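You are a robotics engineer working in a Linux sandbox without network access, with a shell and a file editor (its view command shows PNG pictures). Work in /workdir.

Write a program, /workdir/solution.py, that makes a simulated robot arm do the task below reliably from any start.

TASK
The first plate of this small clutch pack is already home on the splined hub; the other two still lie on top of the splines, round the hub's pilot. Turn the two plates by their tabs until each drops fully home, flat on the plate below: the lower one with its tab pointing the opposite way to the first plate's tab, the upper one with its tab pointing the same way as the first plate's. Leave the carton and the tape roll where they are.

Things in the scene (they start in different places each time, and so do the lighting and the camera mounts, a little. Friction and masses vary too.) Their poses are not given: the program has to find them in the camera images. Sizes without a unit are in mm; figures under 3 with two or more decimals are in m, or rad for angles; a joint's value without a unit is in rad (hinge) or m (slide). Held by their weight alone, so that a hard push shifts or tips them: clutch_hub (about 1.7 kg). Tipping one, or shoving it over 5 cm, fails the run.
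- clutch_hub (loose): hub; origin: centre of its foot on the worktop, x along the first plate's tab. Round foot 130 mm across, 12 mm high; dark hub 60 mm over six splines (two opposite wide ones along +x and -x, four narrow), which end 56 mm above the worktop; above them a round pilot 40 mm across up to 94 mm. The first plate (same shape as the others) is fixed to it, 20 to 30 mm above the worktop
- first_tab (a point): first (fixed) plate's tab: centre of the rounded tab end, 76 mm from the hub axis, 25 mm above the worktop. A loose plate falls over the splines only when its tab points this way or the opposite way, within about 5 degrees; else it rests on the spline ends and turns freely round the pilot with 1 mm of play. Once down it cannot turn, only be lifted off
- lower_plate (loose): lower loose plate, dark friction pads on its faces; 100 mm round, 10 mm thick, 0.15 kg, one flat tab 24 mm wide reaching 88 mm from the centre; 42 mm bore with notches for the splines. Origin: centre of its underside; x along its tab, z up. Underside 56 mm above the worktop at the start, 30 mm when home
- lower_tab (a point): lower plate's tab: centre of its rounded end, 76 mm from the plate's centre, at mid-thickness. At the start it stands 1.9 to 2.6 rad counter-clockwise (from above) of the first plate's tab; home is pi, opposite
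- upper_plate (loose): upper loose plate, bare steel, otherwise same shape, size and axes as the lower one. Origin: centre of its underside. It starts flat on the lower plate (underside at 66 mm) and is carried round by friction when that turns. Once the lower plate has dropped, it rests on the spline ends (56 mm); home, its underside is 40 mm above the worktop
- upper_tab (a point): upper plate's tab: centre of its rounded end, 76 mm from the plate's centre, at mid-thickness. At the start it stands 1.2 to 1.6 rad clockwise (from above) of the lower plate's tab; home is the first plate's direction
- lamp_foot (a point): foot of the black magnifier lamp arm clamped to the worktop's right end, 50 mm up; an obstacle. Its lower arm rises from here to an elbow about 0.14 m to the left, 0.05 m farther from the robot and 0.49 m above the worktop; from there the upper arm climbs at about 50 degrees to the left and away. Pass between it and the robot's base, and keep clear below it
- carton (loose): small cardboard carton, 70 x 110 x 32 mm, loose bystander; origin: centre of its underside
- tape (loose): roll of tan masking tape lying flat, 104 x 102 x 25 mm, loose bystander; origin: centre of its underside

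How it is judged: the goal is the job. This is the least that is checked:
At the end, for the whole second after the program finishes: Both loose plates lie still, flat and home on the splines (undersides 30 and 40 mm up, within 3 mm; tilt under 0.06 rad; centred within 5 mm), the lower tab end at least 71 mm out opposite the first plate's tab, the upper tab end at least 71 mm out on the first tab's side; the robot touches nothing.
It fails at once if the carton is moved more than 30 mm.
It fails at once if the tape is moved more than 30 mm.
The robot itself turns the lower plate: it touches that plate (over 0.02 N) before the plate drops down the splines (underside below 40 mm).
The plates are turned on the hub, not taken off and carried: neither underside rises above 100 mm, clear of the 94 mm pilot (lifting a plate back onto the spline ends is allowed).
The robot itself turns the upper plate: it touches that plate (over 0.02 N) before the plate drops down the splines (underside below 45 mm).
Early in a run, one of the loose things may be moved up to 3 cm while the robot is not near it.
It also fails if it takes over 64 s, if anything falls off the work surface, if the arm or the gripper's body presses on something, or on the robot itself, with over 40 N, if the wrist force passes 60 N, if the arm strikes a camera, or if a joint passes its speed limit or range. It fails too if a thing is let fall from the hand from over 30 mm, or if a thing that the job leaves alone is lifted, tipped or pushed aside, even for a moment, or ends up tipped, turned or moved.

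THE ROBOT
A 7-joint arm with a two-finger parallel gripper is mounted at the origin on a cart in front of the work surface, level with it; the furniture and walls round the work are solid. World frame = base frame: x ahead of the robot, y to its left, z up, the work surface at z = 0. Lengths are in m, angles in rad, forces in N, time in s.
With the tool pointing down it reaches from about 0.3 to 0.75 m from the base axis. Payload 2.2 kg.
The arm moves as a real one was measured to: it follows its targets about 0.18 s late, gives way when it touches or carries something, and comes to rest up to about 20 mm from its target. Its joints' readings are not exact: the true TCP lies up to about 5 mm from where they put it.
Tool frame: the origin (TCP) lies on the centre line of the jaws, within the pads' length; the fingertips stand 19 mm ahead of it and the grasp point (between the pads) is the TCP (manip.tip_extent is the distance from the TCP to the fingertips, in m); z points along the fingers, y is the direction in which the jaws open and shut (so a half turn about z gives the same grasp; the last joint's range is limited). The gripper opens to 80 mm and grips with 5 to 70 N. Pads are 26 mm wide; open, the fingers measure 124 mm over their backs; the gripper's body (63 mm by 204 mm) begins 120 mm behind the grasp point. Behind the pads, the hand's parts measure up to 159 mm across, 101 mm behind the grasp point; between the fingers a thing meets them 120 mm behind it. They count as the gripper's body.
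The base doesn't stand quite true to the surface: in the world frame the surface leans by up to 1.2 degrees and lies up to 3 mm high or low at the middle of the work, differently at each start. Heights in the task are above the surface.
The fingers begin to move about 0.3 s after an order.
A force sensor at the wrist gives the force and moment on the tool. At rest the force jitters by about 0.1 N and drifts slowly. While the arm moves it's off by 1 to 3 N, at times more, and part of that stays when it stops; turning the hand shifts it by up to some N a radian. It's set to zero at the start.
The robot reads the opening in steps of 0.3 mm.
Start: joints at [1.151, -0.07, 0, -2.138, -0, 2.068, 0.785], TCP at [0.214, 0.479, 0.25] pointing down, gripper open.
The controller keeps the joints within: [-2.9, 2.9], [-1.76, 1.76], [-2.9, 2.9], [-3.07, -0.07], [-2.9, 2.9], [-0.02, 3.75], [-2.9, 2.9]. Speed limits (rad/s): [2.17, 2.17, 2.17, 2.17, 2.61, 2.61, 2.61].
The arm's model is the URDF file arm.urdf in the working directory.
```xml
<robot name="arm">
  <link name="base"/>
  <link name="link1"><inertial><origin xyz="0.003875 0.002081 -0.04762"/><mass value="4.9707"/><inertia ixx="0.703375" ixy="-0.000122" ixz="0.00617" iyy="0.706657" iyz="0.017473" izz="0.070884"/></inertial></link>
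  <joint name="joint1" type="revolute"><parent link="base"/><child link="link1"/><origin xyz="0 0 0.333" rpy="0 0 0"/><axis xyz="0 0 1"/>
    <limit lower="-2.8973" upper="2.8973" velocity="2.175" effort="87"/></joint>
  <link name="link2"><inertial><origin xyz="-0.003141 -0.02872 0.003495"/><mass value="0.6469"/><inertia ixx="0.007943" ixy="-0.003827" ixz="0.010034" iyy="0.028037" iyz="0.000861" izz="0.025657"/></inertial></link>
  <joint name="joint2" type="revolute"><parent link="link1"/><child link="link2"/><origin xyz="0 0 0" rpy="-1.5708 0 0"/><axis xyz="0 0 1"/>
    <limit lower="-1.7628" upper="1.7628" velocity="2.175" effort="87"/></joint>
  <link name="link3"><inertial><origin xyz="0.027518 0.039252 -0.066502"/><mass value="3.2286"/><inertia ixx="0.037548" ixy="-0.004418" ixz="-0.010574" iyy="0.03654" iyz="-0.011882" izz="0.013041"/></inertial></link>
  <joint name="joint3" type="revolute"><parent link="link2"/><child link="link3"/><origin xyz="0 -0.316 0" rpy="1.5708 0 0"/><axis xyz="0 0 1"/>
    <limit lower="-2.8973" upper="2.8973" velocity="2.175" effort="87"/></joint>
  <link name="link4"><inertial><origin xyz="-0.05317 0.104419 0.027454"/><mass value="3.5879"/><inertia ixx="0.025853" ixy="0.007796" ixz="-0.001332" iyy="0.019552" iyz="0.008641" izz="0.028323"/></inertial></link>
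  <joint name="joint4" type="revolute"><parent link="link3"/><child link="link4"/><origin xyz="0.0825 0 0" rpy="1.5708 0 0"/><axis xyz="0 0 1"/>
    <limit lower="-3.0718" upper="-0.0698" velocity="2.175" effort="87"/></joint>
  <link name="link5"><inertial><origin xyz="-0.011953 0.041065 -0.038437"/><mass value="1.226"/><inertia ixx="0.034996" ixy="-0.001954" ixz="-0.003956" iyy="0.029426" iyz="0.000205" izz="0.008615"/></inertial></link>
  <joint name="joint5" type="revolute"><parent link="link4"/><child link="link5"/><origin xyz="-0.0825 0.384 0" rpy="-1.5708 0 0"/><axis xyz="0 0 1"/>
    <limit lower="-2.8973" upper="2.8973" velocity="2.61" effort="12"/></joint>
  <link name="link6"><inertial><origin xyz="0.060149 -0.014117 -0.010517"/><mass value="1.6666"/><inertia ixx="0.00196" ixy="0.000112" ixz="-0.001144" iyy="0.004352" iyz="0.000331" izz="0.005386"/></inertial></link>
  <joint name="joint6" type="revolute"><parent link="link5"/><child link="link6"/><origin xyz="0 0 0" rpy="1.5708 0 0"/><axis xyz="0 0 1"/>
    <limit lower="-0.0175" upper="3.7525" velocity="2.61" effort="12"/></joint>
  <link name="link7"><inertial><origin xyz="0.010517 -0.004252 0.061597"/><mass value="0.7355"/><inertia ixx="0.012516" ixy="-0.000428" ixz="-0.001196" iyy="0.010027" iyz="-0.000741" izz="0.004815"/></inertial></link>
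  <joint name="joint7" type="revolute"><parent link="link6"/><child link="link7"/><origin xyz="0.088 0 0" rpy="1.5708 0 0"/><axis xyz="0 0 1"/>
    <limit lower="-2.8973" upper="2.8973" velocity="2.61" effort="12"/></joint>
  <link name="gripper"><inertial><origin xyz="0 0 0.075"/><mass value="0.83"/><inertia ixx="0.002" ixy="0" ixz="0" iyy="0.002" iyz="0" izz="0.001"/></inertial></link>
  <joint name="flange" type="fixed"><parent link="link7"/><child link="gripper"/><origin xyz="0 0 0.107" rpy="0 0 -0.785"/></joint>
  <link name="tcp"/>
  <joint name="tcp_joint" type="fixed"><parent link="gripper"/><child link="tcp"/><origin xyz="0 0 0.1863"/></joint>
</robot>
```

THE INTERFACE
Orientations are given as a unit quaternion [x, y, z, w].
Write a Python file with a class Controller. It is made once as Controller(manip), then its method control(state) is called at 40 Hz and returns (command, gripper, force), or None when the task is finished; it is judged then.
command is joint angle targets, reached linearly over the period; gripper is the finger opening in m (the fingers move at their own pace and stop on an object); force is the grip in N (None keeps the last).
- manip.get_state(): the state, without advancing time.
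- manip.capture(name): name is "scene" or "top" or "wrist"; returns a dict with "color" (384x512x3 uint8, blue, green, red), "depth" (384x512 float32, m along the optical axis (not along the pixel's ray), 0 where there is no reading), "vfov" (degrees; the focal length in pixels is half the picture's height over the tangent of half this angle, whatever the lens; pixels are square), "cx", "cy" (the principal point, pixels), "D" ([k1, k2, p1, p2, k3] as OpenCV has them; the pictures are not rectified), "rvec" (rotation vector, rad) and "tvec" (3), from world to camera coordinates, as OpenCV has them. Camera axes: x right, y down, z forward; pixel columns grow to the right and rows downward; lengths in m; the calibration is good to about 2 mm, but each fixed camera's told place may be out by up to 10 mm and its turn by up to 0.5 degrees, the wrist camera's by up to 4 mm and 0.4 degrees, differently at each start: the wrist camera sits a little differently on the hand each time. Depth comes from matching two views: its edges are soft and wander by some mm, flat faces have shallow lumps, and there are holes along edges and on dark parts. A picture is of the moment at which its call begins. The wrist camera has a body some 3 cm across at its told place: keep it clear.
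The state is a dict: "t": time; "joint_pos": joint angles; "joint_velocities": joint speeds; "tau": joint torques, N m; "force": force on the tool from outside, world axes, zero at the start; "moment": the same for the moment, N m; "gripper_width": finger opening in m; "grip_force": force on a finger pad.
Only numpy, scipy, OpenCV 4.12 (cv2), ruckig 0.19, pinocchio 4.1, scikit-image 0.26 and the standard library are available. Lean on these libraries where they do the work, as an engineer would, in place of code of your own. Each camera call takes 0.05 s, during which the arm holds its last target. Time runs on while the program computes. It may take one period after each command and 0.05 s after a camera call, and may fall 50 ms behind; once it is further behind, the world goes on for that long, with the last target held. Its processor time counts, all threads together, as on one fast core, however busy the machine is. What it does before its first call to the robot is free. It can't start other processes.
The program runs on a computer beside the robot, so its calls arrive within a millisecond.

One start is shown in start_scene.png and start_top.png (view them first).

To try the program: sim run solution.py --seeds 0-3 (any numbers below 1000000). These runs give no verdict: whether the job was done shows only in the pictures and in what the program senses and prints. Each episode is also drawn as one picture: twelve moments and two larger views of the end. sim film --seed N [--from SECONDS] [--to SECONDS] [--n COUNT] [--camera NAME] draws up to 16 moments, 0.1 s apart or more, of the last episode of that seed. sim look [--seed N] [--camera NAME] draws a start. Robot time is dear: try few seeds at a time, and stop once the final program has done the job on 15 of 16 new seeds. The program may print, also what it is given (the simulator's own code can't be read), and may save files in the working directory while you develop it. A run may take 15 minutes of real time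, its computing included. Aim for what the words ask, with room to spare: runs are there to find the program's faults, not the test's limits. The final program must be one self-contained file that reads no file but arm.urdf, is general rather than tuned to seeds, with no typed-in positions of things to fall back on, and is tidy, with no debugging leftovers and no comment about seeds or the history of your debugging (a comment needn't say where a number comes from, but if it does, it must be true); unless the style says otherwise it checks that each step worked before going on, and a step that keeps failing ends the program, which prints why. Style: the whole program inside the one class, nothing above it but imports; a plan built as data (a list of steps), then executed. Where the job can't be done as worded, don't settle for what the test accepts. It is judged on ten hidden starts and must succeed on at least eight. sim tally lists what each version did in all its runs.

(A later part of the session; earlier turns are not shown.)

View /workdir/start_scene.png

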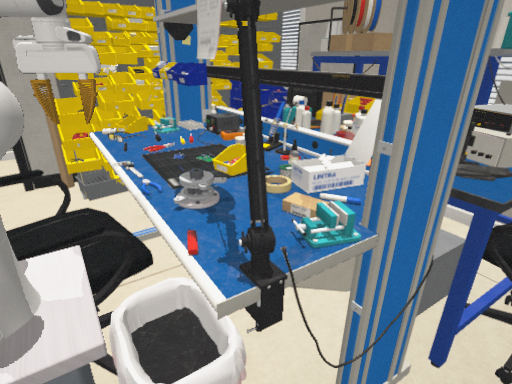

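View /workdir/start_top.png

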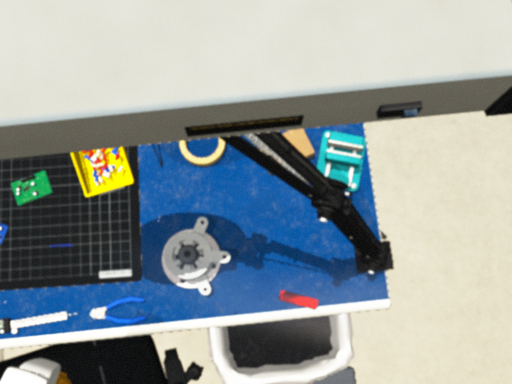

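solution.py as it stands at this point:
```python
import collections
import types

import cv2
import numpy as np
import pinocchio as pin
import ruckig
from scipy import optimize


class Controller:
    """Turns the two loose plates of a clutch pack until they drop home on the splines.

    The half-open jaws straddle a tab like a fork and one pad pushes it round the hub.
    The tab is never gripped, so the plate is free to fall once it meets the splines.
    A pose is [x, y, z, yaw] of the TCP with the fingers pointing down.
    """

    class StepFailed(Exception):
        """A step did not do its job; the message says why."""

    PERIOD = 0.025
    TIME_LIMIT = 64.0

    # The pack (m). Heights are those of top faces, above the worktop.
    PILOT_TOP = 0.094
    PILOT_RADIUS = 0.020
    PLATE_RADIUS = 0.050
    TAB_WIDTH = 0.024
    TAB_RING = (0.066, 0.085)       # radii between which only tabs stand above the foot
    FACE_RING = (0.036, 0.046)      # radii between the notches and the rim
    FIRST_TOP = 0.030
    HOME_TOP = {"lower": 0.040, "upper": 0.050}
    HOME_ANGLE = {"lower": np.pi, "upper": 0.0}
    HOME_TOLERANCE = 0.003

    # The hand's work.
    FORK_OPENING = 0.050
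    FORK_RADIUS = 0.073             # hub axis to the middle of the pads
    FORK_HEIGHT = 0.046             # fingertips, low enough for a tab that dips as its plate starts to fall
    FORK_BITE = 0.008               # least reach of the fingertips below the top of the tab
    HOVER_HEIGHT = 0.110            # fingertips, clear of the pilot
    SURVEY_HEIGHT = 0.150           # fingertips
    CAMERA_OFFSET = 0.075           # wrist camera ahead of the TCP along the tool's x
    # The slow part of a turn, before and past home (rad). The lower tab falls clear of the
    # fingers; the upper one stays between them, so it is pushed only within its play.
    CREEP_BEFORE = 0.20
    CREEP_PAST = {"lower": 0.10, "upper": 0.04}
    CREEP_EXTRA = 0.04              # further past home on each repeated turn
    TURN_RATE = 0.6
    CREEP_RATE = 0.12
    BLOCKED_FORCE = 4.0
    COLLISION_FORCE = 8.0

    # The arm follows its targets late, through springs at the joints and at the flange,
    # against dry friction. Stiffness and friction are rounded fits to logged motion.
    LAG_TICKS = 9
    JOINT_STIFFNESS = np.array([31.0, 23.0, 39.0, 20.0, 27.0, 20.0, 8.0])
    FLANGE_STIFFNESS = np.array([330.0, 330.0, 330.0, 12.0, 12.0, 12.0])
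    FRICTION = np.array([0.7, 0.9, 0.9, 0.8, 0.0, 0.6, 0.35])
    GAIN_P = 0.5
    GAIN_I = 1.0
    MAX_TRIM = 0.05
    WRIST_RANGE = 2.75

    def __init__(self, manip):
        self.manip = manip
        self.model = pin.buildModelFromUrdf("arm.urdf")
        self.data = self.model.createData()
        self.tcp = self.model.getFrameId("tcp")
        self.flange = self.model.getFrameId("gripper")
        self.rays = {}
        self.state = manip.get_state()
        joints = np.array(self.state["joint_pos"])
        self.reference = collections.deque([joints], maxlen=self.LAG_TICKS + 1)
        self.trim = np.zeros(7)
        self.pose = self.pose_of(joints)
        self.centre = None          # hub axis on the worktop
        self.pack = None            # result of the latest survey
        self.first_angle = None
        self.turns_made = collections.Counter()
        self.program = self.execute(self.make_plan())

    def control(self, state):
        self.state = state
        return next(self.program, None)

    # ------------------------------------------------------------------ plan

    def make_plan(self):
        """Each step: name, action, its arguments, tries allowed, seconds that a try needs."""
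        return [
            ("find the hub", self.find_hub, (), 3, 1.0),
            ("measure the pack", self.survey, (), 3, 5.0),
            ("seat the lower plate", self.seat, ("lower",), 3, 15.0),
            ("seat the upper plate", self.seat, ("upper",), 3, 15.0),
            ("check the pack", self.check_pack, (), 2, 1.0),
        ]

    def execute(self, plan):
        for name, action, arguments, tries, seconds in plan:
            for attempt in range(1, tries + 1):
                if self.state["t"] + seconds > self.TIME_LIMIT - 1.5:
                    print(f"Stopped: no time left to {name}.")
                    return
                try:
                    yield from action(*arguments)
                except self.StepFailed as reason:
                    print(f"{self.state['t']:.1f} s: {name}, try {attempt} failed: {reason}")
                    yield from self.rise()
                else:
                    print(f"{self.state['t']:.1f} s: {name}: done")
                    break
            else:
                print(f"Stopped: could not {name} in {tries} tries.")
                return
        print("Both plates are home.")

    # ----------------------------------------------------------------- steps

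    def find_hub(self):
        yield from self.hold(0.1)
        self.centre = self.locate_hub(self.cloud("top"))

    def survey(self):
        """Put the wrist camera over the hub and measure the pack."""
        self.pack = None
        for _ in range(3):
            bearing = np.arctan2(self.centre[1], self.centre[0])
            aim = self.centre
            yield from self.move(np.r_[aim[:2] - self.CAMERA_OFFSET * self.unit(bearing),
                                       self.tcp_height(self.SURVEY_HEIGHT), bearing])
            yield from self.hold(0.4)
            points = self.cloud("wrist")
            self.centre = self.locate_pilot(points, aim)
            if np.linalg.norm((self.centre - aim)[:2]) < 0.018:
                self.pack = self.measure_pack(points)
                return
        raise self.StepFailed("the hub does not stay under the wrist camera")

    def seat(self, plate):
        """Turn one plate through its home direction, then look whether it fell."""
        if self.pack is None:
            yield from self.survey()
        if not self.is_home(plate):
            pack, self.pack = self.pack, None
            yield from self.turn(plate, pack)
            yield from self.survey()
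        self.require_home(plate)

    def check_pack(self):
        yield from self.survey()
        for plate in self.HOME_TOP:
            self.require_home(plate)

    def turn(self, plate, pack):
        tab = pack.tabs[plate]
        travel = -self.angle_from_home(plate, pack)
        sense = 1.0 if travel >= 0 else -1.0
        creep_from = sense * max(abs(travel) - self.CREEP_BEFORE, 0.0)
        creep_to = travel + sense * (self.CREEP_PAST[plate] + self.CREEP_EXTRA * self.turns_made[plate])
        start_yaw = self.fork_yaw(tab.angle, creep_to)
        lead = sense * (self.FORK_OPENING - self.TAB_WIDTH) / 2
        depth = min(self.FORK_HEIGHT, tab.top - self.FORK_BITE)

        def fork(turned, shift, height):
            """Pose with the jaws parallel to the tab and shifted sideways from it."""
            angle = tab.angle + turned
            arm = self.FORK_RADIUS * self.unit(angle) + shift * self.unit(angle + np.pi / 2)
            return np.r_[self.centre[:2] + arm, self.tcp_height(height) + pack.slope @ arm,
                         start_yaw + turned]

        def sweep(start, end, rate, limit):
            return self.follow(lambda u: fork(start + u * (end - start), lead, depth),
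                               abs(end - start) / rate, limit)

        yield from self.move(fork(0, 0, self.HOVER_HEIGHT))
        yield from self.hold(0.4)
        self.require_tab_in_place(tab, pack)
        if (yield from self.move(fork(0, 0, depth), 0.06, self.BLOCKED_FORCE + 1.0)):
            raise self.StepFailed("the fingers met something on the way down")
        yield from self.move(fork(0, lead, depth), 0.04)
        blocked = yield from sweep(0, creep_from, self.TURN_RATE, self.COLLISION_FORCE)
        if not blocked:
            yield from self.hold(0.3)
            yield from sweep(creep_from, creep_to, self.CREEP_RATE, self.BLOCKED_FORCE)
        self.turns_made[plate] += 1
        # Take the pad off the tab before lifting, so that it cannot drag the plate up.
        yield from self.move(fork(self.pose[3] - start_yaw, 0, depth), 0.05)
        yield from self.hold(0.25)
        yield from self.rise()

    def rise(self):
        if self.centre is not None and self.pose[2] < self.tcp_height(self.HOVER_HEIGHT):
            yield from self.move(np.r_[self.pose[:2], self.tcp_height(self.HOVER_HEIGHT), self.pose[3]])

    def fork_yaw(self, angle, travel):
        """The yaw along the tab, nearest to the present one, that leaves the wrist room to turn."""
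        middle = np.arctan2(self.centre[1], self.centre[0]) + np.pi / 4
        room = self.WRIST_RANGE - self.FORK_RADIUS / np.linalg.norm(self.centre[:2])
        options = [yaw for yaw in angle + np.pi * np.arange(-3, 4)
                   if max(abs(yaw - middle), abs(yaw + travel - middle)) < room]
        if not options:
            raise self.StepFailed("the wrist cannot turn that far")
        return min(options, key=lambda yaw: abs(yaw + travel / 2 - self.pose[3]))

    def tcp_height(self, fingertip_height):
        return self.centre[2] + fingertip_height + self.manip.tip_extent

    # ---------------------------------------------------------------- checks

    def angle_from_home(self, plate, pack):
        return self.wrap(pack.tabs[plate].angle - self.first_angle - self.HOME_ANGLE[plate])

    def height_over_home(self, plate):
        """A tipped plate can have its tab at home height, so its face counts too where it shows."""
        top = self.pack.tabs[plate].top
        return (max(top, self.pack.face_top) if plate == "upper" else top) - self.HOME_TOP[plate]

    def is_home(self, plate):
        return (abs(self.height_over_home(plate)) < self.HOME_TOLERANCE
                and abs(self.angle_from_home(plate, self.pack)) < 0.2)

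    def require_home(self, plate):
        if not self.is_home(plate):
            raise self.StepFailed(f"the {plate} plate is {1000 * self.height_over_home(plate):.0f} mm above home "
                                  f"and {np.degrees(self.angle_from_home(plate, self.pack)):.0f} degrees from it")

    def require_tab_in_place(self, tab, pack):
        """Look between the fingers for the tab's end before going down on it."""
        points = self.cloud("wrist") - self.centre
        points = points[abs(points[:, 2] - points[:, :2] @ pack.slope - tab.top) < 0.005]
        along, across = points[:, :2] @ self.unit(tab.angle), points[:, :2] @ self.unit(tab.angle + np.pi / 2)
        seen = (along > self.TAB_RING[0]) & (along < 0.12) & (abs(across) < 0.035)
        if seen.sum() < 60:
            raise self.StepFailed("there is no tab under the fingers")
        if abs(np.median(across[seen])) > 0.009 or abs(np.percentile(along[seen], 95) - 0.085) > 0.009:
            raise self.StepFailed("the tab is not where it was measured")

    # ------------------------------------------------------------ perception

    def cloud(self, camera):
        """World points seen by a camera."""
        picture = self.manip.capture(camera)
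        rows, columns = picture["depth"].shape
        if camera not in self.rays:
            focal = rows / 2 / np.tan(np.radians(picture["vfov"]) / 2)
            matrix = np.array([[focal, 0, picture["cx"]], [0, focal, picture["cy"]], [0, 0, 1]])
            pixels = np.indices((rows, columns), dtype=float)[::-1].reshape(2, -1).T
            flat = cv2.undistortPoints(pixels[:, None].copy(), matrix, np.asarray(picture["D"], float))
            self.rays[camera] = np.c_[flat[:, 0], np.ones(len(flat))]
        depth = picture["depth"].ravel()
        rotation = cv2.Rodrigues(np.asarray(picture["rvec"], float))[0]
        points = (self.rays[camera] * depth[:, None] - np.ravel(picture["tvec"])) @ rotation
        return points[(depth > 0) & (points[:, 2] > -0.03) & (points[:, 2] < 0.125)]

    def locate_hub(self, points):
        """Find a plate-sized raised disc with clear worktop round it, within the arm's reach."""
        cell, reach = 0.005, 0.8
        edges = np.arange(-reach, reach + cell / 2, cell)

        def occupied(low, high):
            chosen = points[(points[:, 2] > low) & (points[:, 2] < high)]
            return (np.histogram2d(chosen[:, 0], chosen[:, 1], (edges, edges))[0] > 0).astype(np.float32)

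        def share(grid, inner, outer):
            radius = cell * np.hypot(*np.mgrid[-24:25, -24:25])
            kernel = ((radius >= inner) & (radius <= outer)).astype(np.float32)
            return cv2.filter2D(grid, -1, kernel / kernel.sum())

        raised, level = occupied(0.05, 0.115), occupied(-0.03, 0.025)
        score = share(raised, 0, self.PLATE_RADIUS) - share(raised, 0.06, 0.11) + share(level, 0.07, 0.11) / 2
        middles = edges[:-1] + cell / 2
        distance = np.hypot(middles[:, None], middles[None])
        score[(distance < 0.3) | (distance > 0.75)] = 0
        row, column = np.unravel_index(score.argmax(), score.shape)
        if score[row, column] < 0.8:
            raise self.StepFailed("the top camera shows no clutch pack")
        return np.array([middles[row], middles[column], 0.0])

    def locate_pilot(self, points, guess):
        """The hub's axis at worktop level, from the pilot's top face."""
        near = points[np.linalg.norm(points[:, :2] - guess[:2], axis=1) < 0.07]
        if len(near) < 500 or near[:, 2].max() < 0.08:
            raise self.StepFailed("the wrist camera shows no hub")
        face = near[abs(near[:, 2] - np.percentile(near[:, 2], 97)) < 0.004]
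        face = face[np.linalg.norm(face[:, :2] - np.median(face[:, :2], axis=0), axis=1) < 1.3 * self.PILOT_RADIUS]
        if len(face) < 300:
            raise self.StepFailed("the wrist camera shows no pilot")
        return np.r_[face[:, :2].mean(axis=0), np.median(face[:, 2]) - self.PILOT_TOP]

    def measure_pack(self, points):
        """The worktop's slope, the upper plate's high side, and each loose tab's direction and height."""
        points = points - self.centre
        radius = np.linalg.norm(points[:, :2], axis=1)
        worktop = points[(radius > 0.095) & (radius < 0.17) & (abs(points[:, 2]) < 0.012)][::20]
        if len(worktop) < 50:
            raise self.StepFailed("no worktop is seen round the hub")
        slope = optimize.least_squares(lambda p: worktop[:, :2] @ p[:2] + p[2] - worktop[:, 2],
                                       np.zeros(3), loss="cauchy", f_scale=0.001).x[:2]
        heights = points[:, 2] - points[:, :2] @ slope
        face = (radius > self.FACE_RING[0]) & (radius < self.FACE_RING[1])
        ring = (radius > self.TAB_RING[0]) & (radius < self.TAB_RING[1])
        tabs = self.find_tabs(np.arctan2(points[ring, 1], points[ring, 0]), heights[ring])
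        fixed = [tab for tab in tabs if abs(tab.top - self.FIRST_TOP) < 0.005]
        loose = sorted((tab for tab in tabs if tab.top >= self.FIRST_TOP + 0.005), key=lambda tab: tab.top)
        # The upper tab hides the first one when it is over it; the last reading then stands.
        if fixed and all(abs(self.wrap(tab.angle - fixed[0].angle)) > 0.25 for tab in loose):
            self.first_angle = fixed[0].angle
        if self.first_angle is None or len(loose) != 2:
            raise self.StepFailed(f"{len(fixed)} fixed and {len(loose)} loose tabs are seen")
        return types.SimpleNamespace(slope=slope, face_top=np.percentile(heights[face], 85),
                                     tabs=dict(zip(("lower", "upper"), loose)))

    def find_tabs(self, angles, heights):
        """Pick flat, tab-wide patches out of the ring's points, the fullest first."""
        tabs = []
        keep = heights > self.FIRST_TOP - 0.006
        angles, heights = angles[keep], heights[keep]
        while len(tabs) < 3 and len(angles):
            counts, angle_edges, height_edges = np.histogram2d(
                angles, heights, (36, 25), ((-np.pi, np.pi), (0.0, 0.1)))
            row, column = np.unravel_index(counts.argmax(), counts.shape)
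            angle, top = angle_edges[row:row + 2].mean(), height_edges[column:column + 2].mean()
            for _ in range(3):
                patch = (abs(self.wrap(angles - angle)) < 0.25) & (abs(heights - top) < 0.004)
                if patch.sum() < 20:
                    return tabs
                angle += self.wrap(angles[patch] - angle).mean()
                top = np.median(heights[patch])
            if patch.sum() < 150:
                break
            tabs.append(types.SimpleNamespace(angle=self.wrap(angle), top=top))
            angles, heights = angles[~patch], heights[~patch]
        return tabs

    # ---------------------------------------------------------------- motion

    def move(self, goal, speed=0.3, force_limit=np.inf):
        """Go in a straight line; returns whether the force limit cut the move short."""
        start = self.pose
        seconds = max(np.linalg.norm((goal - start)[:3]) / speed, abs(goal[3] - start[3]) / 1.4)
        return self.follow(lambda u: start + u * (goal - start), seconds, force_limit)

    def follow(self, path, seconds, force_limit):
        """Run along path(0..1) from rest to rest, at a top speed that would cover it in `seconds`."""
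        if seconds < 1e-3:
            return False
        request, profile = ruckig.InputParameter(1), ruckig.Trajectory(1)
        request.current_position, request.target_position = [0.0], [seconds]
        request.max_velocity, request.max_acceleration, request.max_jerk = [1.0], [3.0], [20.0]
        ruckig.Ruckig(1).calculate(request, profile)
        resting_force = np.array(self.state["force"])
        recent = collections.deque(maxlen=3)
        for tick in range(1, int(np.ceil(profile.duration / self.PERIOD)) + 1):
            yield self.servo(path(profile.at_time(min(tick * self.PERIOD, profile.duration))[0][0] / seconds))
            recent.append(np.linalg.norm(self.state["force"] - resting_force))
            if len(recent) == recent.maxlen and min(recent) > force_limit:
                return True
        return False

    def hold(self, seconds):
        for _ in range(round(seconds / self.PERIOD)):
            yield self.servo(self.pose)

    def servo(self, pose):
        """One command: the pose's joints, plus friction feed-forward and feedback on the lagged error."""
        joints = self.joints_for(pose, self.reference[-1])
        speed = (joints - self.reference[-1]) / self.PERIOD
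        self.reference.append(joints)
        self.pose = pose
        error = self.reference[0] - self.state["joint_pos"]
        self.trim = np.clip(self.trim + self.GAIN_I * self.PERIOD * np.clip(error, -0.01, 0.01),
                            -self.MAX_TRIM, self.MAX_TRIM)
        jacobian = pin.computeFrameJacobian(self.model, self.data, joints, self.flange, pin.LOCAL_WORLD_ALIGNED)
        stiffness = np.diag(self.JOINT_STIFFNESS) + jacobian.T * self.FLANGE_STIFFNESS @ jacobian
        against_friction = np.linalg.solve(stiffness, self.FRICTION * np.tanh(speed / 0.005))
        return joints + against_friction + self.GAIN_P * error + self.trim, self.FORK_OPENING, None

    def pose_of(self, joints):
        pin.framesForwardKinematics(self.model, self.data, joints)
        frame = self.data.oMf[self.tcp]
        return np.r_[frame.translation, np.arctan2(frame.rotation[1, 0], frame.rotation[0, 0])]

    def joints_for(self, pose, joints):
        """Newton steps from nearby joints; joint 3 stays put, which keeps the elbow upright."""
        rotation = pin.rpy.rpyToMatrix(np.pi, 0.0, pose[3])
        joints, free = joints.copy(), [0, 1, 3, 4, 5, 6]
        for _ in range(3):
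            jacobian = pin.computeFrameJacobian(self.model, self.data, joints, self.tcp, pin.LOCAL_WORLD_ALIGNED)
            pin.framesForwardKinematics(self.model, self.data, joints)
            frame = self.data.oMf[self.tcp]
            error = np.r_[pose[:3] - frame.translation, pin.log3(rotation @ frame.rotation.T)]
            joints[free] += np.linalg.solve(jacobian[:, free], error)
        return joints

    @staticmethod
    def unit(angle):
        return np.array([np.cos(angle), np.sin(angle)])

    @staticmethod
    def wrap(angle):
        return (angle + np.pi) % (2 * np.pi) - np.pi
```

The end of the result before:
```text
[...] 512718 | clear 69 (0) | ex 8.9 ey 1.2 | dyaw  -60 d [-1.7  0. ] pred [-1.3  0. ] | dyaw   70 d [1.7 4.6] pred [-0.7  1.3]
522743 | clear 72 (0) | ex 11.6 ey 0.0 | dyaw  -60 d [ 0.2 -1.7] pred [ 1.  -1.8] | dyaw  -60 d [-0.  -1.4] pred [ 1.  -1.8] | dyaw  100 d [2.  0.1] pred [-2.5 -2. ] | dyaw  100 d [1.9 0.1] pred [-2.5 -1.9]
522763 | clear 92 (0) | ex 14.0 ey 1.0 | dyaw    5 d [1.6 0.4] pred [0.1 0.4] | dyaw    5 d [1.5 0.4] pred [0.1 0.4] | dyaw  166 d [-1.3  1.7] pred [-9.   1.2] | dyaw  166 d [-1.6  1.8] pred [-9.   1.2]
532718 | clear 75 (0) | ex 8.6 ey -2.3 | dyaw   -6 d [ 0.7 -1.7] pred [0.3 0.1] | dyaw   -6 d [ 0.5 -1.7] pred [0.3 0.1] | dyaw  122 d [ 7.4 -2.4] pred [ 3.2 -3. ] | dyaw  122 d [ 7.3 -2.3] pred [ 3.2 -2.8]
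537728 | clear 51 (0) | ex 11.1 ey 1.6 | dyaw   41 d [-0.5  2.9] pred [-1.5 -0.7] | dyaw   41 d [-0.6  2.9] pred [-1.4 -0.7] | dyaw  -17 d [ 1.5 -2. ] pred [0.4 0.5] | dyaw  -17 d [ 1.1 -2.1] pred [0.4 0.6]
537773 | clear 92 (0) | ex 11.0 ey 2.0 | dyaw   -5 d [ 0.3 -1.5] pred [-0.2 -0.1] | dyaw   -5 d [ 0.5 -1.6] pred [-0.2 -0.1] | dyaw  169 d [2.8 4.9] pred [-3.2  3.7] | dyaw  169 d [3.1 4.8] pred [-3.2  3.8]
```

```bash
cd /workdir; sed -i 's/ex-.0095/ex-.013/; s/out.append(.*/out.append("d %s resid %s"%((np.array([d@u,d@n])*1e3).round(1),(np.array([(d-pred)@u,(d-pred)@n])*1e3).round(1)))/; s/\*out,sep/out[0],out[-1],sep/' b.py; python b.py
```

```text
452738 | clear 75 (0) | ex 8.1 ey 1.3 | d [-5.4  3.4] resid [ 0.3 -0.4] | d [1.9 6.9] resid [-1.1  1. ]
462713 | clear 122 (0) | ex 11.3 ey 0.3 | d [ 0.6 -3.6] resid [-0.3 -2.2] | d [ 0.2 -3.9] resid [ 2.  -2.2]
477778 | clear 113 (0) | ex 10.1 ey -1.3 | d [-0.1  2. ] resid [-0.6  1.2] | d [-3.6 -0.1] resid [ 2.6 -1.8]
477783 | clear 114 (0) | ex 12.4 ey -0.2 | d [ 0.9 -2.4] resid [ 0.8 -2.8] | d [ 1.5 -1.2] resid [ 0.2 -1.2]
482723 | clear 76 (0) | ex 8.2 ey 0.6 | d [-3.2  2. ] resid [-0.2 -1.9] | d [3.5 6.2] resid [-1.3  0.8]
487788 | clear 97 (0) | ex 9.4 ey -2.5 | d [-1.  8.] resid [1.3 1.3] | d [2.2 2.3] resid [-1.   0.2]
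502723 | clear 74 (0) | ex 11.0 ey 1.2 | d [ 1.4 -1.6] resid [1.3 0.4] | d [1.8 1.6] resid [1.5 2.9]
507773 | clear 107 (0) | ex 10.8 ey -0.7 | d [ 1.3 -0.9] resid [ 1.6 -0.4] | d [ 4.9 -1.1] resid [ 0.4 -0.7]
512718 | clear 69 (0) | ex 8.9 ey 1.2 | d [-1.7  0. ] resid [ 1.1 -3.1] | d [1.7 4.6] resid [ 0.2 -0.1]
522743 | clear 72 (0) | ex 11.6 ey 0.0 | d [ 0.2 -1.7] resid [ 0.8 -2.9] | d [1.9 0.1] resid [ 0.2 -1.4]
522763 | clear 92 (0) | ex 14.0 ey 1.0 | d [1.6 0.4] resid [1.5 0.4] | d [-1.6  1.8] resid [ 0.5 -0. ]
532718 | clear 75 (0) | ex 8.6 ey -2.3 | d [ 0.7 -1.7] resid [ 0.5 -2.2] | d [ 7.3 -2.3] resid [-1.4 -2.3]
537728 | clear 51 (0) | ex 11.1 ey 1.6 | d [-0.5  2.9] resid [0.1 1.3] | d [ 1.1 -2.1] resid [ 0.5 -1.6]
537773 | clear 92 (0) | ex 11.0 ey 2.0 | d [ 0.3 -1.5] resid [ 0.5 -1.7] | d [3.1 4.8] resid [-0.6  0.5]
```

```bash
cd /workdir; python - <<'E'
s=open('solution.py').read()
def rep(a,b,n=1):
    global s
    assert s.count(a)==n,a
    s=s.replace(a,b)
rep('self.cloud("wrist")','self.wrist_cloud()',2)
rep('''        return points[(depth > 0) & (points[:, 2] > -0.03) & (points[:, 2] < 0.125)]
''','''        return points[(depth > 0) & (points[:, 2] > -0.03)]

    def wrist_cloud(self):
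        """Low points seen by the wrist camera, its mounting error taken out by sighting the fingers."""
        frame = self.tcp_frame(np.array(self.manip.get_state()["joint_pos"]))
        points = self.cloud("wrist")
        local = (points - frame.translation) @ frame.rotation
        local = local[(abs(local[:, 0]) < 0.025) & (abs(local[:, 1]) < 0.06)
                      & (local[:, 2] > -0.04) & (local[:, 2] < -0.005)]
        left, right = local[local[:, 1] > 0], local[local[:, 1] < 0]
        if min(len(left), len(right)) < 100:
            raise self.StepFailed("the wrist camera does not show both fingers")
        front = (np.percentile(left[:, 0], 90) + np.percentile(right[:, 0], 90)) / 2
        middle = (np.percentile(left[:, 1], 3) + np.percentile(right[:, 1], 97)) / 2
        return points[points[:, 2] < 0.125] - frame.rotation @ [front - self.PAD_WIDTH / 2, middle, 0.0]
''')
rep('''    FORK_OPENING =''','''    PAD_WIDTH = 0.026
    FORK_OPENING =''')
rep('''    def pose_of(self, joints):
        pin.framesForwardKinematics(self.model, self.data, joints)
        frame = self.data.oMf[self.tcp]
''','''    def tcp_frame(self, joints):
        pin.framesForwardKinematics(self.model, self.data, joints)
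        return self.data.oMf[self.tcp].copy()

    def pose_of(self, joints):
        frame = self.tcp_frame(joints)
''')
rep('''            pin.framesForwardKinematics(self.model, self.data, joints)
            frame = self.data.oMf[self.tcp]
''','''            frame = self.tcp_frame(joints)
''')
rep("> 0.009 or abs(np.percentile(along[seen], 95) - 0.085) > 0.009","> 0.007 or abs(np.percentile(along[seen], 95) - self.TAB_RING[1]) > 0.007")
rep("self.BLOCKED_FORCE + 1.0","self.DESCENT_FORCE")
rep("self.BLOCKED_FORCE)","self.CREEP_FORCE)")
rep("self.COLLISION_FORCE)","self.TURN_FORCE)")
rep('''    BLOCKED_FORCE = 4.0
    COLLISION_FORCE = 8.0
''','''    # A change of wrist force (N) that stops a move; the sensor is noisier in faster ones.
    DESCENT_FORCE = 5.0
    TURN_FORCE = 8.0
    CREEP_FORCE = 4.0
''')
rep('''    TURN_RATE = 0.6
''','''    TURN_RATE = 0.6                 # rad/s
''')
rep('''    def turn(self, plate, pack):
''','''    def turn(self, plate, pack):
        """Lower the fork over the tab, push it briskly near home and slowly through it, and lift off."""
''')
rep("depth = min(self.FORK_HEIGHT","low = min(self.FORK_HEIGHT")
s=s.replace("lead, depth)","lead, low)").replace("0, depth)","0, low)")
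open('solution.py','w').write(s)
d=open('dbg_tail.py').read().replace('self.cloud("wrist")','self.wrist_cloud()');open('dbg_tail.py','w').write(d)
E
cat > inj.py <<'E'

Base2=Controller
class Controller(Base2):
    once=True
    def locate_hub(s,p): return super().locate_hub(p)+[.025,-.02,0]
    def turn(s,plate,pack):
        if s.once: s.once=False; s.centre=s.centre+[-.015,.02,0]
        return super().turn(plate,pack)
E
cat solution.py dbg_tail.py inj.py > dbg.py; sim run dbg.py --seeds 10-11 | grep -v -e drawn -e printed
```

```text
seed 10: ran (34.63 s)
  peaks (forces smoothed over 0.04 s; joint_speed as a share of its limit): {'wrist_N': 1.91, 'joint_speed': 0.57}
    0.1 s: find the hub: done
       t=3.4 c [535.5 213.5   3.5] first -127.2 {'lower': (143.6, 65.3), 'upper': (59.2, 76.1)} face 76.8
    3.4 s: measure the pack: done
         hover n 791 across -20.9 along 9.2 dz 0.9 camera out
    4.9 s: seat the lower plate, try 1 failed: the tab is not where it was measured
       t=7.5 c [535.4 213.6   3.5] first -127.0 {'lower': (143.4, 65.4), 'upper': (59.0, 76.1)} face 76.7
         hover n 636 across 0.5 along 1.0 dz 0.5 camera out
         8.9-10.6 lim 5 hit False peakF 1.6 err xy 5.0 z -0.8..2.2
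         11.4-12.7 lim 8 hit False peakF 3.2 err xy 1.5 z -0.1..1.2
         13.0-16.0 lim 4 hit False peakF 1.6 err xy 2.0 z -0.6..0.1
       t=19.1 c [535.5 213.5   3.5] first -126.9 {'lower': (179.6, 39.1), 'upper': (93.6, 66.0)} face 66.7
    19.1 s: seat the lower plate: done
         hover n 605 across -1.5 along 0.3 dz 0.1 camera in
         21.6-23.3 lim 5 hit False peakF 1.6 err xy 1.1 z -1.7..1.3
         24.1-27.0 lim 8 hit False peakF 2.7 err xy 1.5 z -0.4..0.2
         27.3-29.8 lim 4 hit False peakF 1.2 err xy 0.9 z -0.2..0.4
       t=32.8 c [535.4 213.4   3.5] first -126.9 {'lower': (178.5, 39.1), 'upper': (-0.7, 50.1)} face 50.7
    32.8 s: seat the upper plate: done
       t=33.3 c [535.4 213.7   3.5] first -126.9 {'lower': (178.4, 39.1), 'upper': (-0.7, 50.0)} face 50.7
    33.3 s: check the pack: done
    Both plates are home.
    data/run_532718.pkl
seed 11: ran (36.08 s)
  peaks (forces smoothed over 0.04 s; joint_speed as a share of its limit): {'wrist_N': 1.83, 'joint_speed': 0.59}
    0.1 s: find the hub: done
       t=3.2 c [467.8 237.2  -2.9] first -169.1 {'lower': (113.1, 65.0), 'upper': (33.2, 76.0)} face 76.8
    3.2 s: measure the pack: done
         hover n 1364 across 1.2 along 23.0 dz -1.2 camera out
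    5.2 s: seat the lower plate, try 1 failed: the tab is not where it was measured
       t=8.2 c [467.7 237.3  -2.9] first -169.1 {'lower': (113.1, 64.9), 'upper': (33.5, 76.1)} face 76.8
         hover n 585 across -0.1 along 0.6 dz -0.9 camera out
         10.1-11.8 lim 5 hit False peakF 1.4 err xy 1.0 z -1.4..1.0
         12.6-14.7 lim 8 hit False peakF 2.7 err xy 0.9 z 0.3..1.2
         15.0-18.0 lim 4 hit False peakF 1.5 err xy 0.9 z -0.1..0.4
       t=21.2 c [467.8 237.3  -2.9] first -169.0 {'lower': (-179.5, 39.3), 'upper': (96.7, 66.1)} face 66.8
    21.2 s: seat the lower plate: done
         hover n 563 across 0.8 along -0.6 dz -1.0 camera in
         23.1-24.8 lim 5 hit False peakF 1.4 err xy 1.3 z -1.6..0.7
         25.6-28.6 lim 8 hit False peakF 2.8 err xy 1.9 z -0.3..0.5
         28.9-31.4 lim 4 hit False peakF 0.9 err xy 1.7 z -0.3..-0.0
       t=34.3 c [467.8 237.2  -2.9] first -169.0 {'lower': (-179.7, 39.3), 'upper': (1.0, 50.3)} face 50.9
    34.3 s: seat the upper plate: done
       t=34.7 c [467.7 237.3  -3. ] first -169.0 {'lower': (-179.7, 39.3), 'upper': (1.1, 50.3)} face 50.9
    34.7 s: check the pack: done
    Both plates are home.
    data/run_452738.pkl
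2 run
```

```bash
cd /workdir; sim run solution.py --seeds 100-115 > final.txt; grep -v -e ': done' -e printed final.txt; python - <<'E'
import cv2,re,numpy as np
fs=re.findall(r'picture: (\S+)',open('final.txt').read());print(len(fs))
t=[]
for f in fs:
    im=cv2.imread(f);t.append(np.hstack([im[675:965,130:420],cv2.resize(im[800:1090,760:1050],(290,290))]))
while len(t)%4:t.append(0*t[0])
cv2.imwrite('m.png',np.vstack([np.hstack(t[i:i+4]) for i in range(0,len(t),4)]))
E
```

View /workdir/m.png

```text
seed 100: ran (28.5 s)
  peaks (forces smoothed over 0.04 s; joint_speed as a share of its limit): {'wrist_N': 1.87, 'joint_speed': 0.59}
    Both plates are home.
seed 101: ran (30.0 s)
  peaks (forces smoothed over 0.04 s; joint_speed as a share of its limit): {'wrist_N': 1.9, 'joint_speed': 0.59}
    Both plates are home.
seed 102: ran (30.9 s)
  peaks (forces smoothed over 0.04 s; joint_speed as a share of its limit): {'wrist_N': 1.88, 'joint_speed': 0.5}
    Both plates are home.
seed 103: ran (31.1 s)
  peaks (forces smoothed over 0.04 s; joint_speed as a share of its limit): {'wrist_N': 1.61, 'joint_speed': 0.6}
    Both plates are home.
seed 104: ran (29.65 s)
  peaks (forces smoothed over 0.04 s; joint_speed as a share of its limit): {'wrist_N': 1.93, 'joint_speed': 0.57}
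    Both plates are home.
seed 105: ran (30.5 s)
  peaks (forces smoothed over 0.04 s; joint_speed as a share of its limit): {'wrist_N': 1.92, 'joint_speed': 0.59}
    Both plates are home.
seed 106: ran (29.8 s)
  peaks (forces smoothed over 0.04 s; joint_speed as a share of its limit): {'wrist_N': 1.93, 'joint_speed': 0.58}
    Both plates are home.
seed 107: ran (29.92 s)
  peaks (forces smoothed over 0.04 s; joint_speed as a share of its limit): {'wrist_N': 1.65, 'joint_speed': 0.6}
    Both plates are home.
seed 108: ran (30.15 s)
  peaks (forces smoothed over 0.04 s; joint_speed as a share of its limit): {'wrist_N': 1.8, 'joint_speed': 0.5}
    Both plates are home.
seed 109: ran (30.27 s)
  peaks (forces smoothed over 0.04 s; joint_speed as a share of its limit): {'wrist_N': 1.85, 'joint_speed': 0.5}
    Both plates are home.
seed 110: ran (29.75 s)
  peaks (forces smoothed over 0.04 s; joint_speed as a share of its limit): {'wrist_N': 1.95, 'joint_speed': 0.59}
    Both plates are home.
seed 111: ran (29.17 s)
  peaks (forces smoothed over 0.04 s; joint_speed as a share of its limit): {'wrist_N': 1.83, 'joint_speed': 0.56}
    Both plates are home.
seed 112: ran (30.02 s)
  peaks (forces smoothed over 0.04 s; joint_speed as a share of its limit): {'wrist_N': 1.89, 'joint_speed': 0.59}
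    Both plates are home.
seed 113: ran (30.1 s)
  peaks (forces smoothed over 0.04 s; joint_speed as a share of its limit): {'wrist_N': 1.8, 'joint_speed': 0.6}
    Both plates are home.
seed 114: ran (30.6 s)
  peaks (forces smoothed over 0.04 s; joint_speed as a share of its limit): {'wrist_N': 1.66, 'joint_speed': 0.6}
    Both plates are home.
seed 115: ran (29.55 s)
  peaks (forces smoothed over 0.04 s; joint_speed as a share of its limit): {'wrist_N': 1.62, 'joint_speed': 0.58}
    Both plates are home.
seed 100 drawn, picture: /workdir/pics/film_40_100.png
seed 101 drawn, picture: /workdir/pics/film_40_101.png
seed 102 drawn, picture: /workdir/pics/film_40_102.png
seed 103 drawn, picture: /workdir/pics/film_40_103.png
seed 104 drawn, picture: /workdir/pics/film_40_104.png
seed 105 drawn, picture: /workdir/pics/film_40_105.png
seed 106 drawn, picture: /workdir/pics/film_40_106.png
seed 107 drawn, picture: /workdir/pics/film_40_107.png
seed 108 drawn, picture: /workdir/pics/film_40_108.png
seed 109 drawn, picture: /workdir/pics/film_40_109.png
seed 110 drawn, picture: /workdir/pics/film_40_110.png
seed 111 drawn, picture: /workdir/pics/film_40_111.png
seed 112 drawn, picture: /workdir/pics/film_40_112.png
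seed 113 drawn, picture: /workdir/pics/film_40_113.png
seed 114 drawn, picture: /workdir/pics/film_40_114.png
seed 115 drawn, picture: /workdir/pics/film_40_115.png
16 run
16
```

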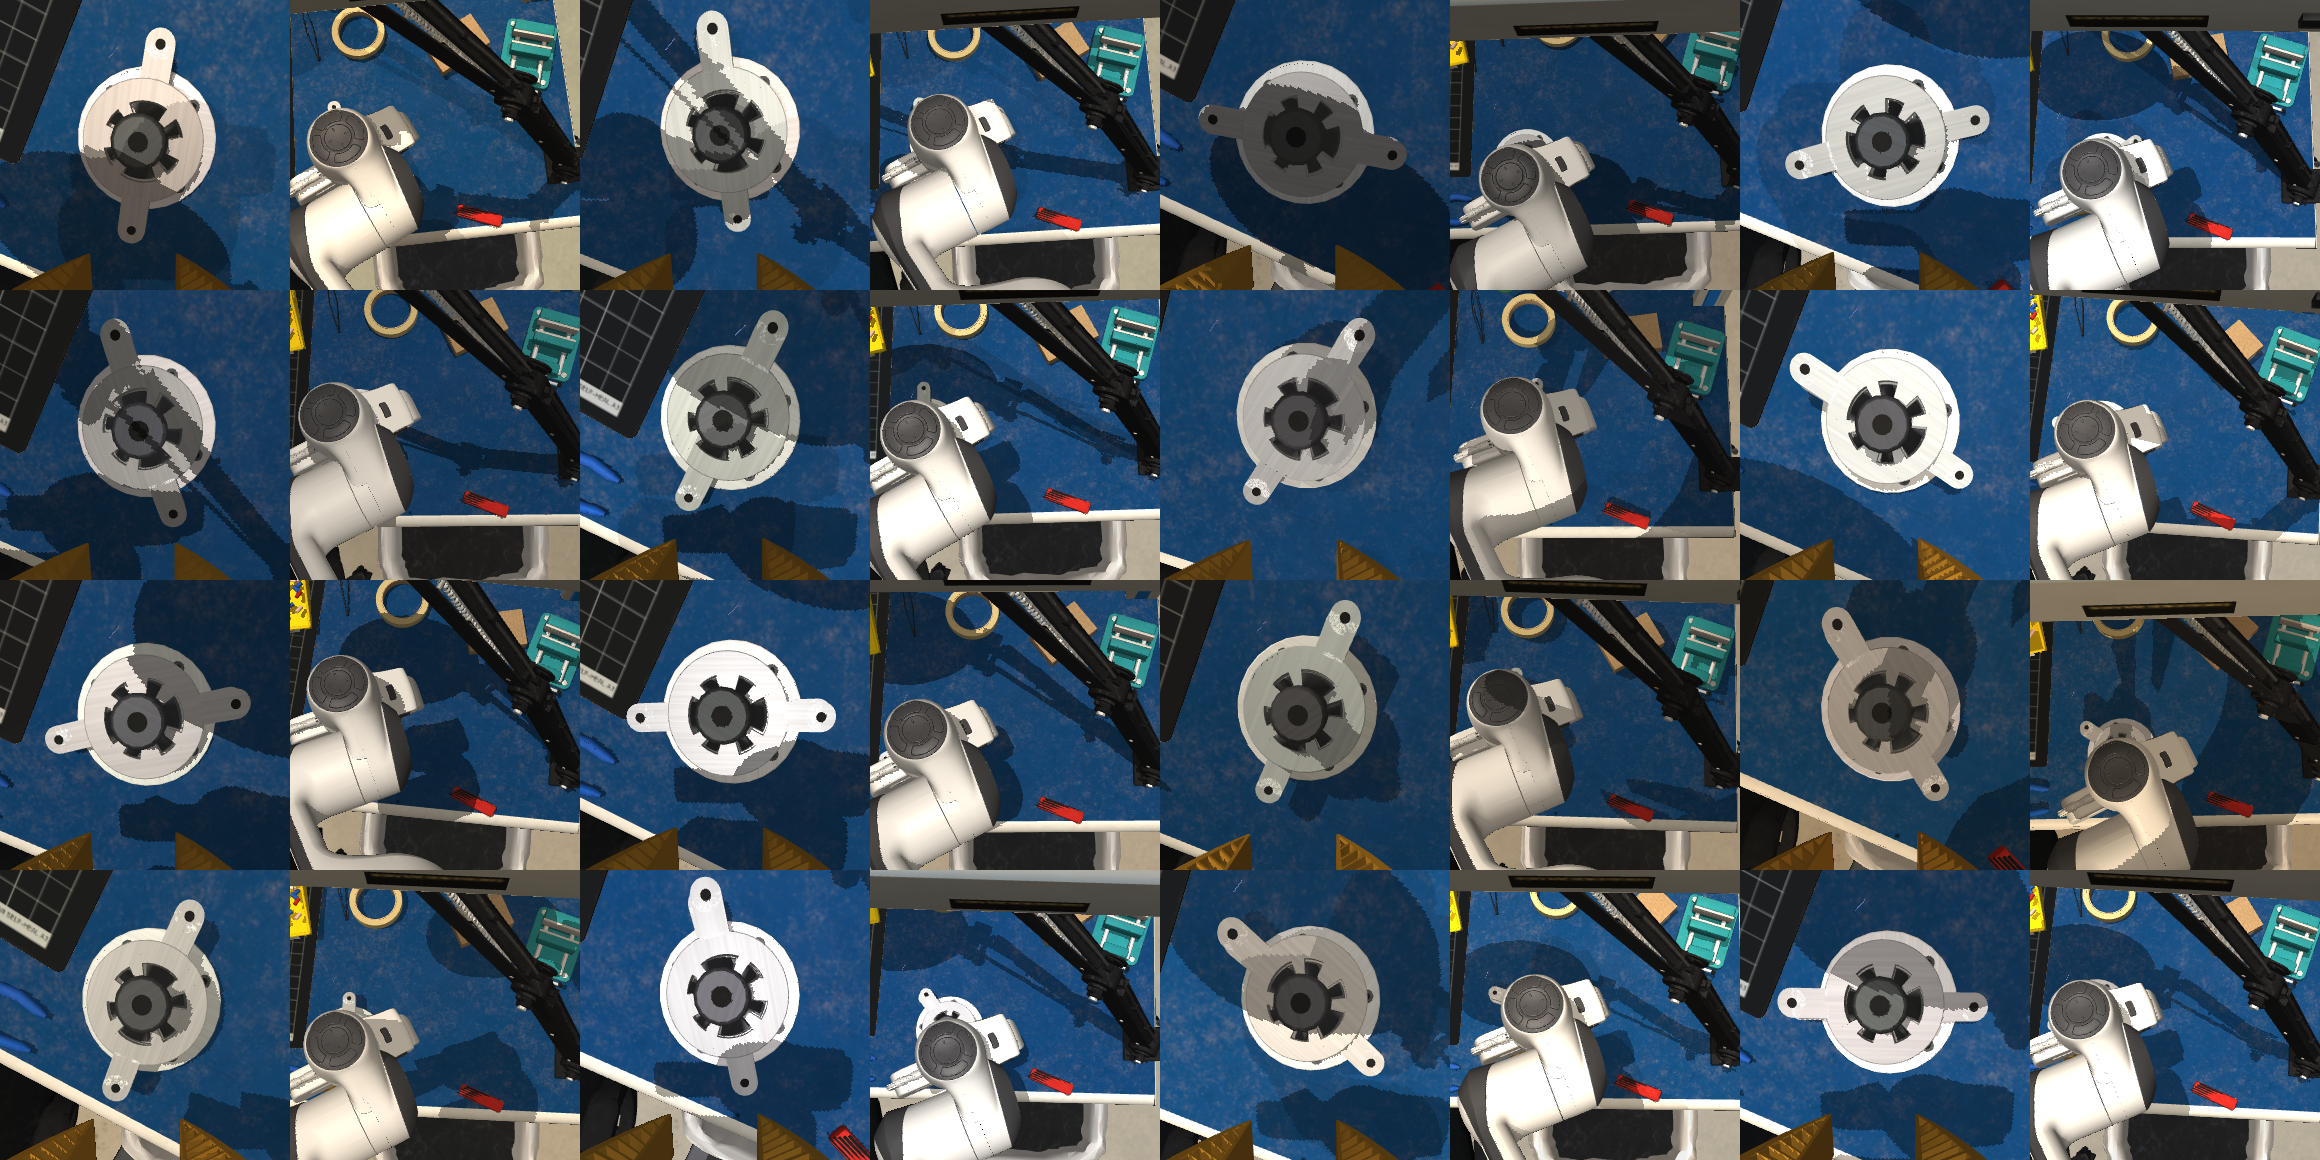

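```bash
cd /workdir; grep -c failed final.txt; sim tally; mkdir -p dev; mv a.py b.py cap.py probe.py id*.py inj.py dbg*.py u.py *.npy m.png final.txt data dev/; rm -rf __pycache__; sed -n 1,215p solution.py; ls
```

```text
0
version 1, cap.py: 4 runs, on seeds 0-3; peak wrist force 0 N, highest fall 0 mm, largest shift of a thing to be left alone 0 mm
version 2, probe.py: 2 runs, on seeds 0-1; peak wrist force 1 N, highest fall 0 mm, largest shift of a thing to be left alone 0 mm
version 3, dbg.py: 2 runs, on seeds 0-1; peak wrist force 2 N, highest fall 6 mm, largest shift of a thing to be left alone 0 mm
version 4, dbg.py: 6 runs, on seeds 2-7; peak wrist force 3 N, highest fall 8 mm, largest shift of a thing to be left alone 0 mm
version 5, dbg.py: 8 runs, on seeds 6-13; peak wrist force 2 N, highest fall 10 mm, largest shift of a thing to be left alone 0 mm
version 6, dbg.py: 2 runs, on seeds 10-11; peak wrist force 2 N, highest fall 8 mm, largest shift of a thing to be left alone 0 mm
version 7, solution.py as it stands: 16 runs, on seeds 100-115; peak wrist force 2 N, highest fall 9 mm, largest shift of a thing to be left alone 0 mm
import collections
import types

import cv2
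import numpy as np
import pinocchio as pin
import ruckig
from scipy import optimize


class Controller:
    """Turns the two loose plates of a clutch pack until they drop home on the splines.

    The half-open jaws straddle a tab like a fork and one pad pushes it round the hub.
    The tab is never gripped, so the plate is free to fall once it meets the splines.
    A pose is [x, y, z, yaw] of the TCP with the fingers pointing down.
    """

    class StepFailed(Exception):
        """A step did not do its job; the message says why."""

    PERIOD = 0.025
    TIME_LIMIT = 64.0

    # The pack (m). Heights are those of top faces, above the worktop.
    PILOT_TOP = 0.094
    PILOT_RADIUS = 0.020
    PLATE_RADIUS = 0.050
    TAB_WIDTH = 0.024
    TAB_RING = (0.066, 0.085)       # radii between which only tabs stand above the foot
    FACE_RING = (0.036, 0.046)      # radii between the notches and the rim
    FIRST_TOP = 0.030
    HOME_TOP = {"lower": 0.040, "upper": 0.050}
    HOME_ANGLE = {"lower": np.pi, "upper": 0.0}
    HOME_TOLERANCE = 0.003

    # The hand's work.
    PAD_WIDTH = 0.026
    FORK_OPENING = 0.050
    FORK_RADIUS = 0.073             # hub axis to the middle of the pads
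    FORK_HEIGHT = 0.046             # fingertips, low enough for a tab that dips as its plate starts to fall
    FORK_BITE = 0.008               # least reach of the fingertips below the top of the tab
    HOVER_HEIGHT = 0.110            # fingertips, clear of the pilot
    SURVEY_HEIGHT = 0.150           # fingertips
    CAMERA_OFFSET = 0.075           # wrist camera ahead of the TCP along the tool's x
    # The slow part of a turn, before and past home (rad). The lower tab falls clear of the
    # fingers; the upper one stays between them, so it is pushed only within its play.
    CREEP_BEFORE = 0.20
    CREEP_PAST = {"lower": 0.10, "upper": 0.04}
    CREEP_EXTRA = 0.04              # further past home on each repeated turn
    TURN_RATE = 0.6                 # rad/s
    CREEP_RATE = 0.12
    # A change of wrist force (N) that stops a move; the sensor is noisier in faster ones.
    DESCENT_FORCE = 5.0
    TURN_FORCE = 8.0
    CREEP_FORCE = 4.0

    # The arm follows its targets late, through springs at the joints and at the flange,
    # against dry friction. Stiffness and friction are rounded fits to logged motion.
    LAG_TICKS = 9
    JOINT_STIFFNESS = np.array([31.0, 23.0, 39.0, 20.0, 27.0, 20.0, 8.0])
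    FLANGE_STIFFNESS = np.array([330.0, 330.0, 330.0, 12.0, 12.0, 12.0])
    FRICTION = np.array([0.7, 0.9, 0.9, 0.8, 0.0, 0.6, 0.35])
    GAIN_P = 0.5
    GAIN_I = 1.0
    MAX_TRIM = 0.05
    WRIST_RANGE = 2.75

    def __init__(self, manip):
        self.manip = manip
        self.model = pin.buildModelFromUrdf("arm.urdf")
        self.data = self.model.createData()
        self.tcp = self.model.getFrameId("tcp")
        self.flange = self.model.getFrameId("gripper")
        self.rays = {}
        self.state = manip.get_state()
        joints = np.array(self.state["joint_pos"])
        self.reference = collections.deque([joints], maxlen=self.LAG_TICKS + 1)
        self.trim = np.zeros(7)
        self.pose = self.pose_of(joints)
        self.centre = None          # hub axis on the worktop
        self.pack = None            # result of the latest survey
        self.first_angle = None
        self.turns_made = collections.Counter()
        self.program = self.execute(self.make_plan())

    def control(self, state):
        self.state = state
        return next(self.program, None)

    # ------------------------------------------------------------------ plan

    def make_plan(self):
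        """Each step: name, action, its arguments, tries allowed, seconds that a try needs."""
        return [
            ("find the hub", self.find_hub, (), 3, 1.0),
            ("measure the pack", self.survey, (), 3, 5.0),
            ("seat the lower plate", self.seat, ("lower",), 3, 15.0),
            ("seat the upper plate", self.seat, ("upper",), 3, 15.0),
            ("check the pack", self.check_pack, (), 2, 1.0),
        ]

    def execute(self, plan):
        for name, action, arguments, tries, seconds in plan:
            for attempt in range(1, tries + 1):
                if self.state["t"] + seconds > self.TIME_LIMIT - 1.5:
                    print(f"Stopped: no time left to {name}.")
                    return
                try:
                    yield from action(*arguments)
                except self.StepFailed as reason:
                    print(f"{self.state['t']:.1f} s: {name}, try {attempt} failed: {reason}")
                    yield from self.rise()
                else:
                    print(f"{self.state['t']:.1f} s: {name}: done")
                    break
            else:
                print(f"Stopped: could not {name} in {tries} tries.")
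                return
        print("Both plates are home.")

    # ----------------------------------------------------------------- steps

    def find_hub(self):
        yield from self.hold(0.1)
        self.centre = self.locate_hub(self.cloud("top"))

    def survey(self):
        """Put the wrist camera over the hub and measure the pack."""
        self.pack = None
        for _ in range(3):
            bearing = np.arctan2(self.centre[1], self.centre[0])
            aim = self.centre
            yield from self.move(np.r_[aim[:2] - self.CAMERA_OFFSET * self.unit(bearing),
                                       self.tcp_height(self.SURVEY_HEIGHT), bearing])
            yield from self.hold(0.4)
            points = self.wrist_cloud()
            self.centre = self.locate_pilot(points, aim)
            if np.linalg.norm((self.centre - aim)[:2]) < 0.018:
                self.pack = self.measure_pack(points)
                return
        raise self.StepFailed("the hub does not stay under the wrist camera")

    def seat(self, plate):
        """Turn one plate through its home direction, then look whether it fell."""
        if self.pack is None:
            yield from self.survey()
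        if not self.is_home(plate):
            pack, self.pack = self.pack, None
            yield from self.turn(plate, pack)
            yield from self.survey()
        self.require_home(plate)

    def check_pack(self):
        yield from self.survey()
        for plate in self.HOME_TOP:
            self.require_home(plate)

    def turn(self, plate, pack):
        """Lower the fork over the tab, push it briskly near home and slowly through it, and lift off."""
        tab = pack.tabs[plate]
        travel = -self.angle_from_home(plate, pack)
        sense = 1.0 if travel >= 0 else -1.0
        creep_from = sense * max(abs(travel) - self.CREEP_BEFORE, 0.0)
        creep_to = travel + sense * (self.CREEP_PAST[plate] + self.CREEP_EXTRA * self.turns_made[plate])
        start_yaw = self.fork_yaw(tab.angle, creep_to)
        lead = sense * (self.FORK_OPENING - self.TAB_WIDTH) / 2
        low = min(self.FORK_HEIGHT, tab.top - self.FORK_BITE)

        def fork(turned, shift, height):
            """Pose with the jaws parallel to the tab and shifted sideways from it."""
            angle = tab.angle + turned
            arm = self.FORK_RADIUS * self.unit(angle) + shift * self.unit(angle + np.pi / 2)
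            return np.r_[self.centre[:2] + arm, self.tcp_height(height) + pack.slope @ arm,
                         start_yaw + turned]

        def sweep(start, end, rate, limit):
            return self.follow(lambda u: fork(start + u * (end - start), lead, low),
                               abs(end - start) / rate, limit)

        yield from self.move(fork(0, 0, self.HOVER_HEIGHT))
        yield from self.hold(0.4)
        self.require_tab_in_place(tab, pack)
        if (yield from self.move(fork(0, 0, low), 0.06, self.DESCENT_FORCE)):
            raise self.StepFailed("the fingers met something on the way down")
        yield from self.move(fork(0, lead, low), 0.04)
        blocked = yield from sweep(0, creep_from, self.TURN_RATE, self.TURN_FORCE)
        if not blocked:
            yield from self.hold(0.3)
            yield from sweep(creep_from, creep_to, self.CREEP_RATE, self.CREEP_FORCE)
        self.turns_made[plate] += 1
        # Take the pad off the tab before lifting, so that it cannot drag the plate up.
        yield from self.move(fork(self.pose[3] - start_yaw, 0, low), 0.05)
        yield from self.hold(0.25)
        yield from self.rise()

    def rise(self):
        if self.centre is not None and self.pose[2] < self.tcp_height(self.HOVER_HEIGHT):
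            yield from self.move(np.r_[self.pose[:2], self.tcp_height(self.HOVER_HEIGHT), self.pose[3]])

    def fork_yaw(self, angle, travel):
        """The yaw along the tab, nearest to the present one, that leaves the wrist room to turn."""
        middle = np.arctan2(self.centre[1], self.centre[0]) + np.pi / 4
        room = self.WRIST_RANGE - self.FORK_RADIUS / np.linalg.norm(self.centre[:2])
        options = [yaw for yaw in angle + np.pi * np.arange(-3, 4)
                   if max(abs(yaw - middle), abs(yaw + travel - middle)) < room]
        if not options:
            raise self.StepFailed("the wrist cannot turn that far")
        return min(options, key=lambda yaw: abs(yaw + travel / 2 - self.pose[3]))

    def tcp_height(self, fingertip_height):
        return self.centre[2] + fingertip_height + self.manip.tip_extent

    # ---------------------------------------------------------------- checks

arm.urdf
dev
pics
solution.py
start_scene.png
start_top.png
```

```bash
cd /workdir; cp solution.py dev/tested.py; sed -i 's/# against dry friction\. Stiffness and friction are rounded fits to logged motion\./# against dry friction./' solution.py; diff dev/tested.py solution.py; python -c "
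import ast;print(ast.dump(ast.parse(open('solution.py').read()))==ast.dump(ast.parse(open('dev/tested.py').read())))"
```

```text
59c59
<     # against dry friction. Stiffness and friction are rounded fits to logged motion.
---
>     # against dry friction.
True
```

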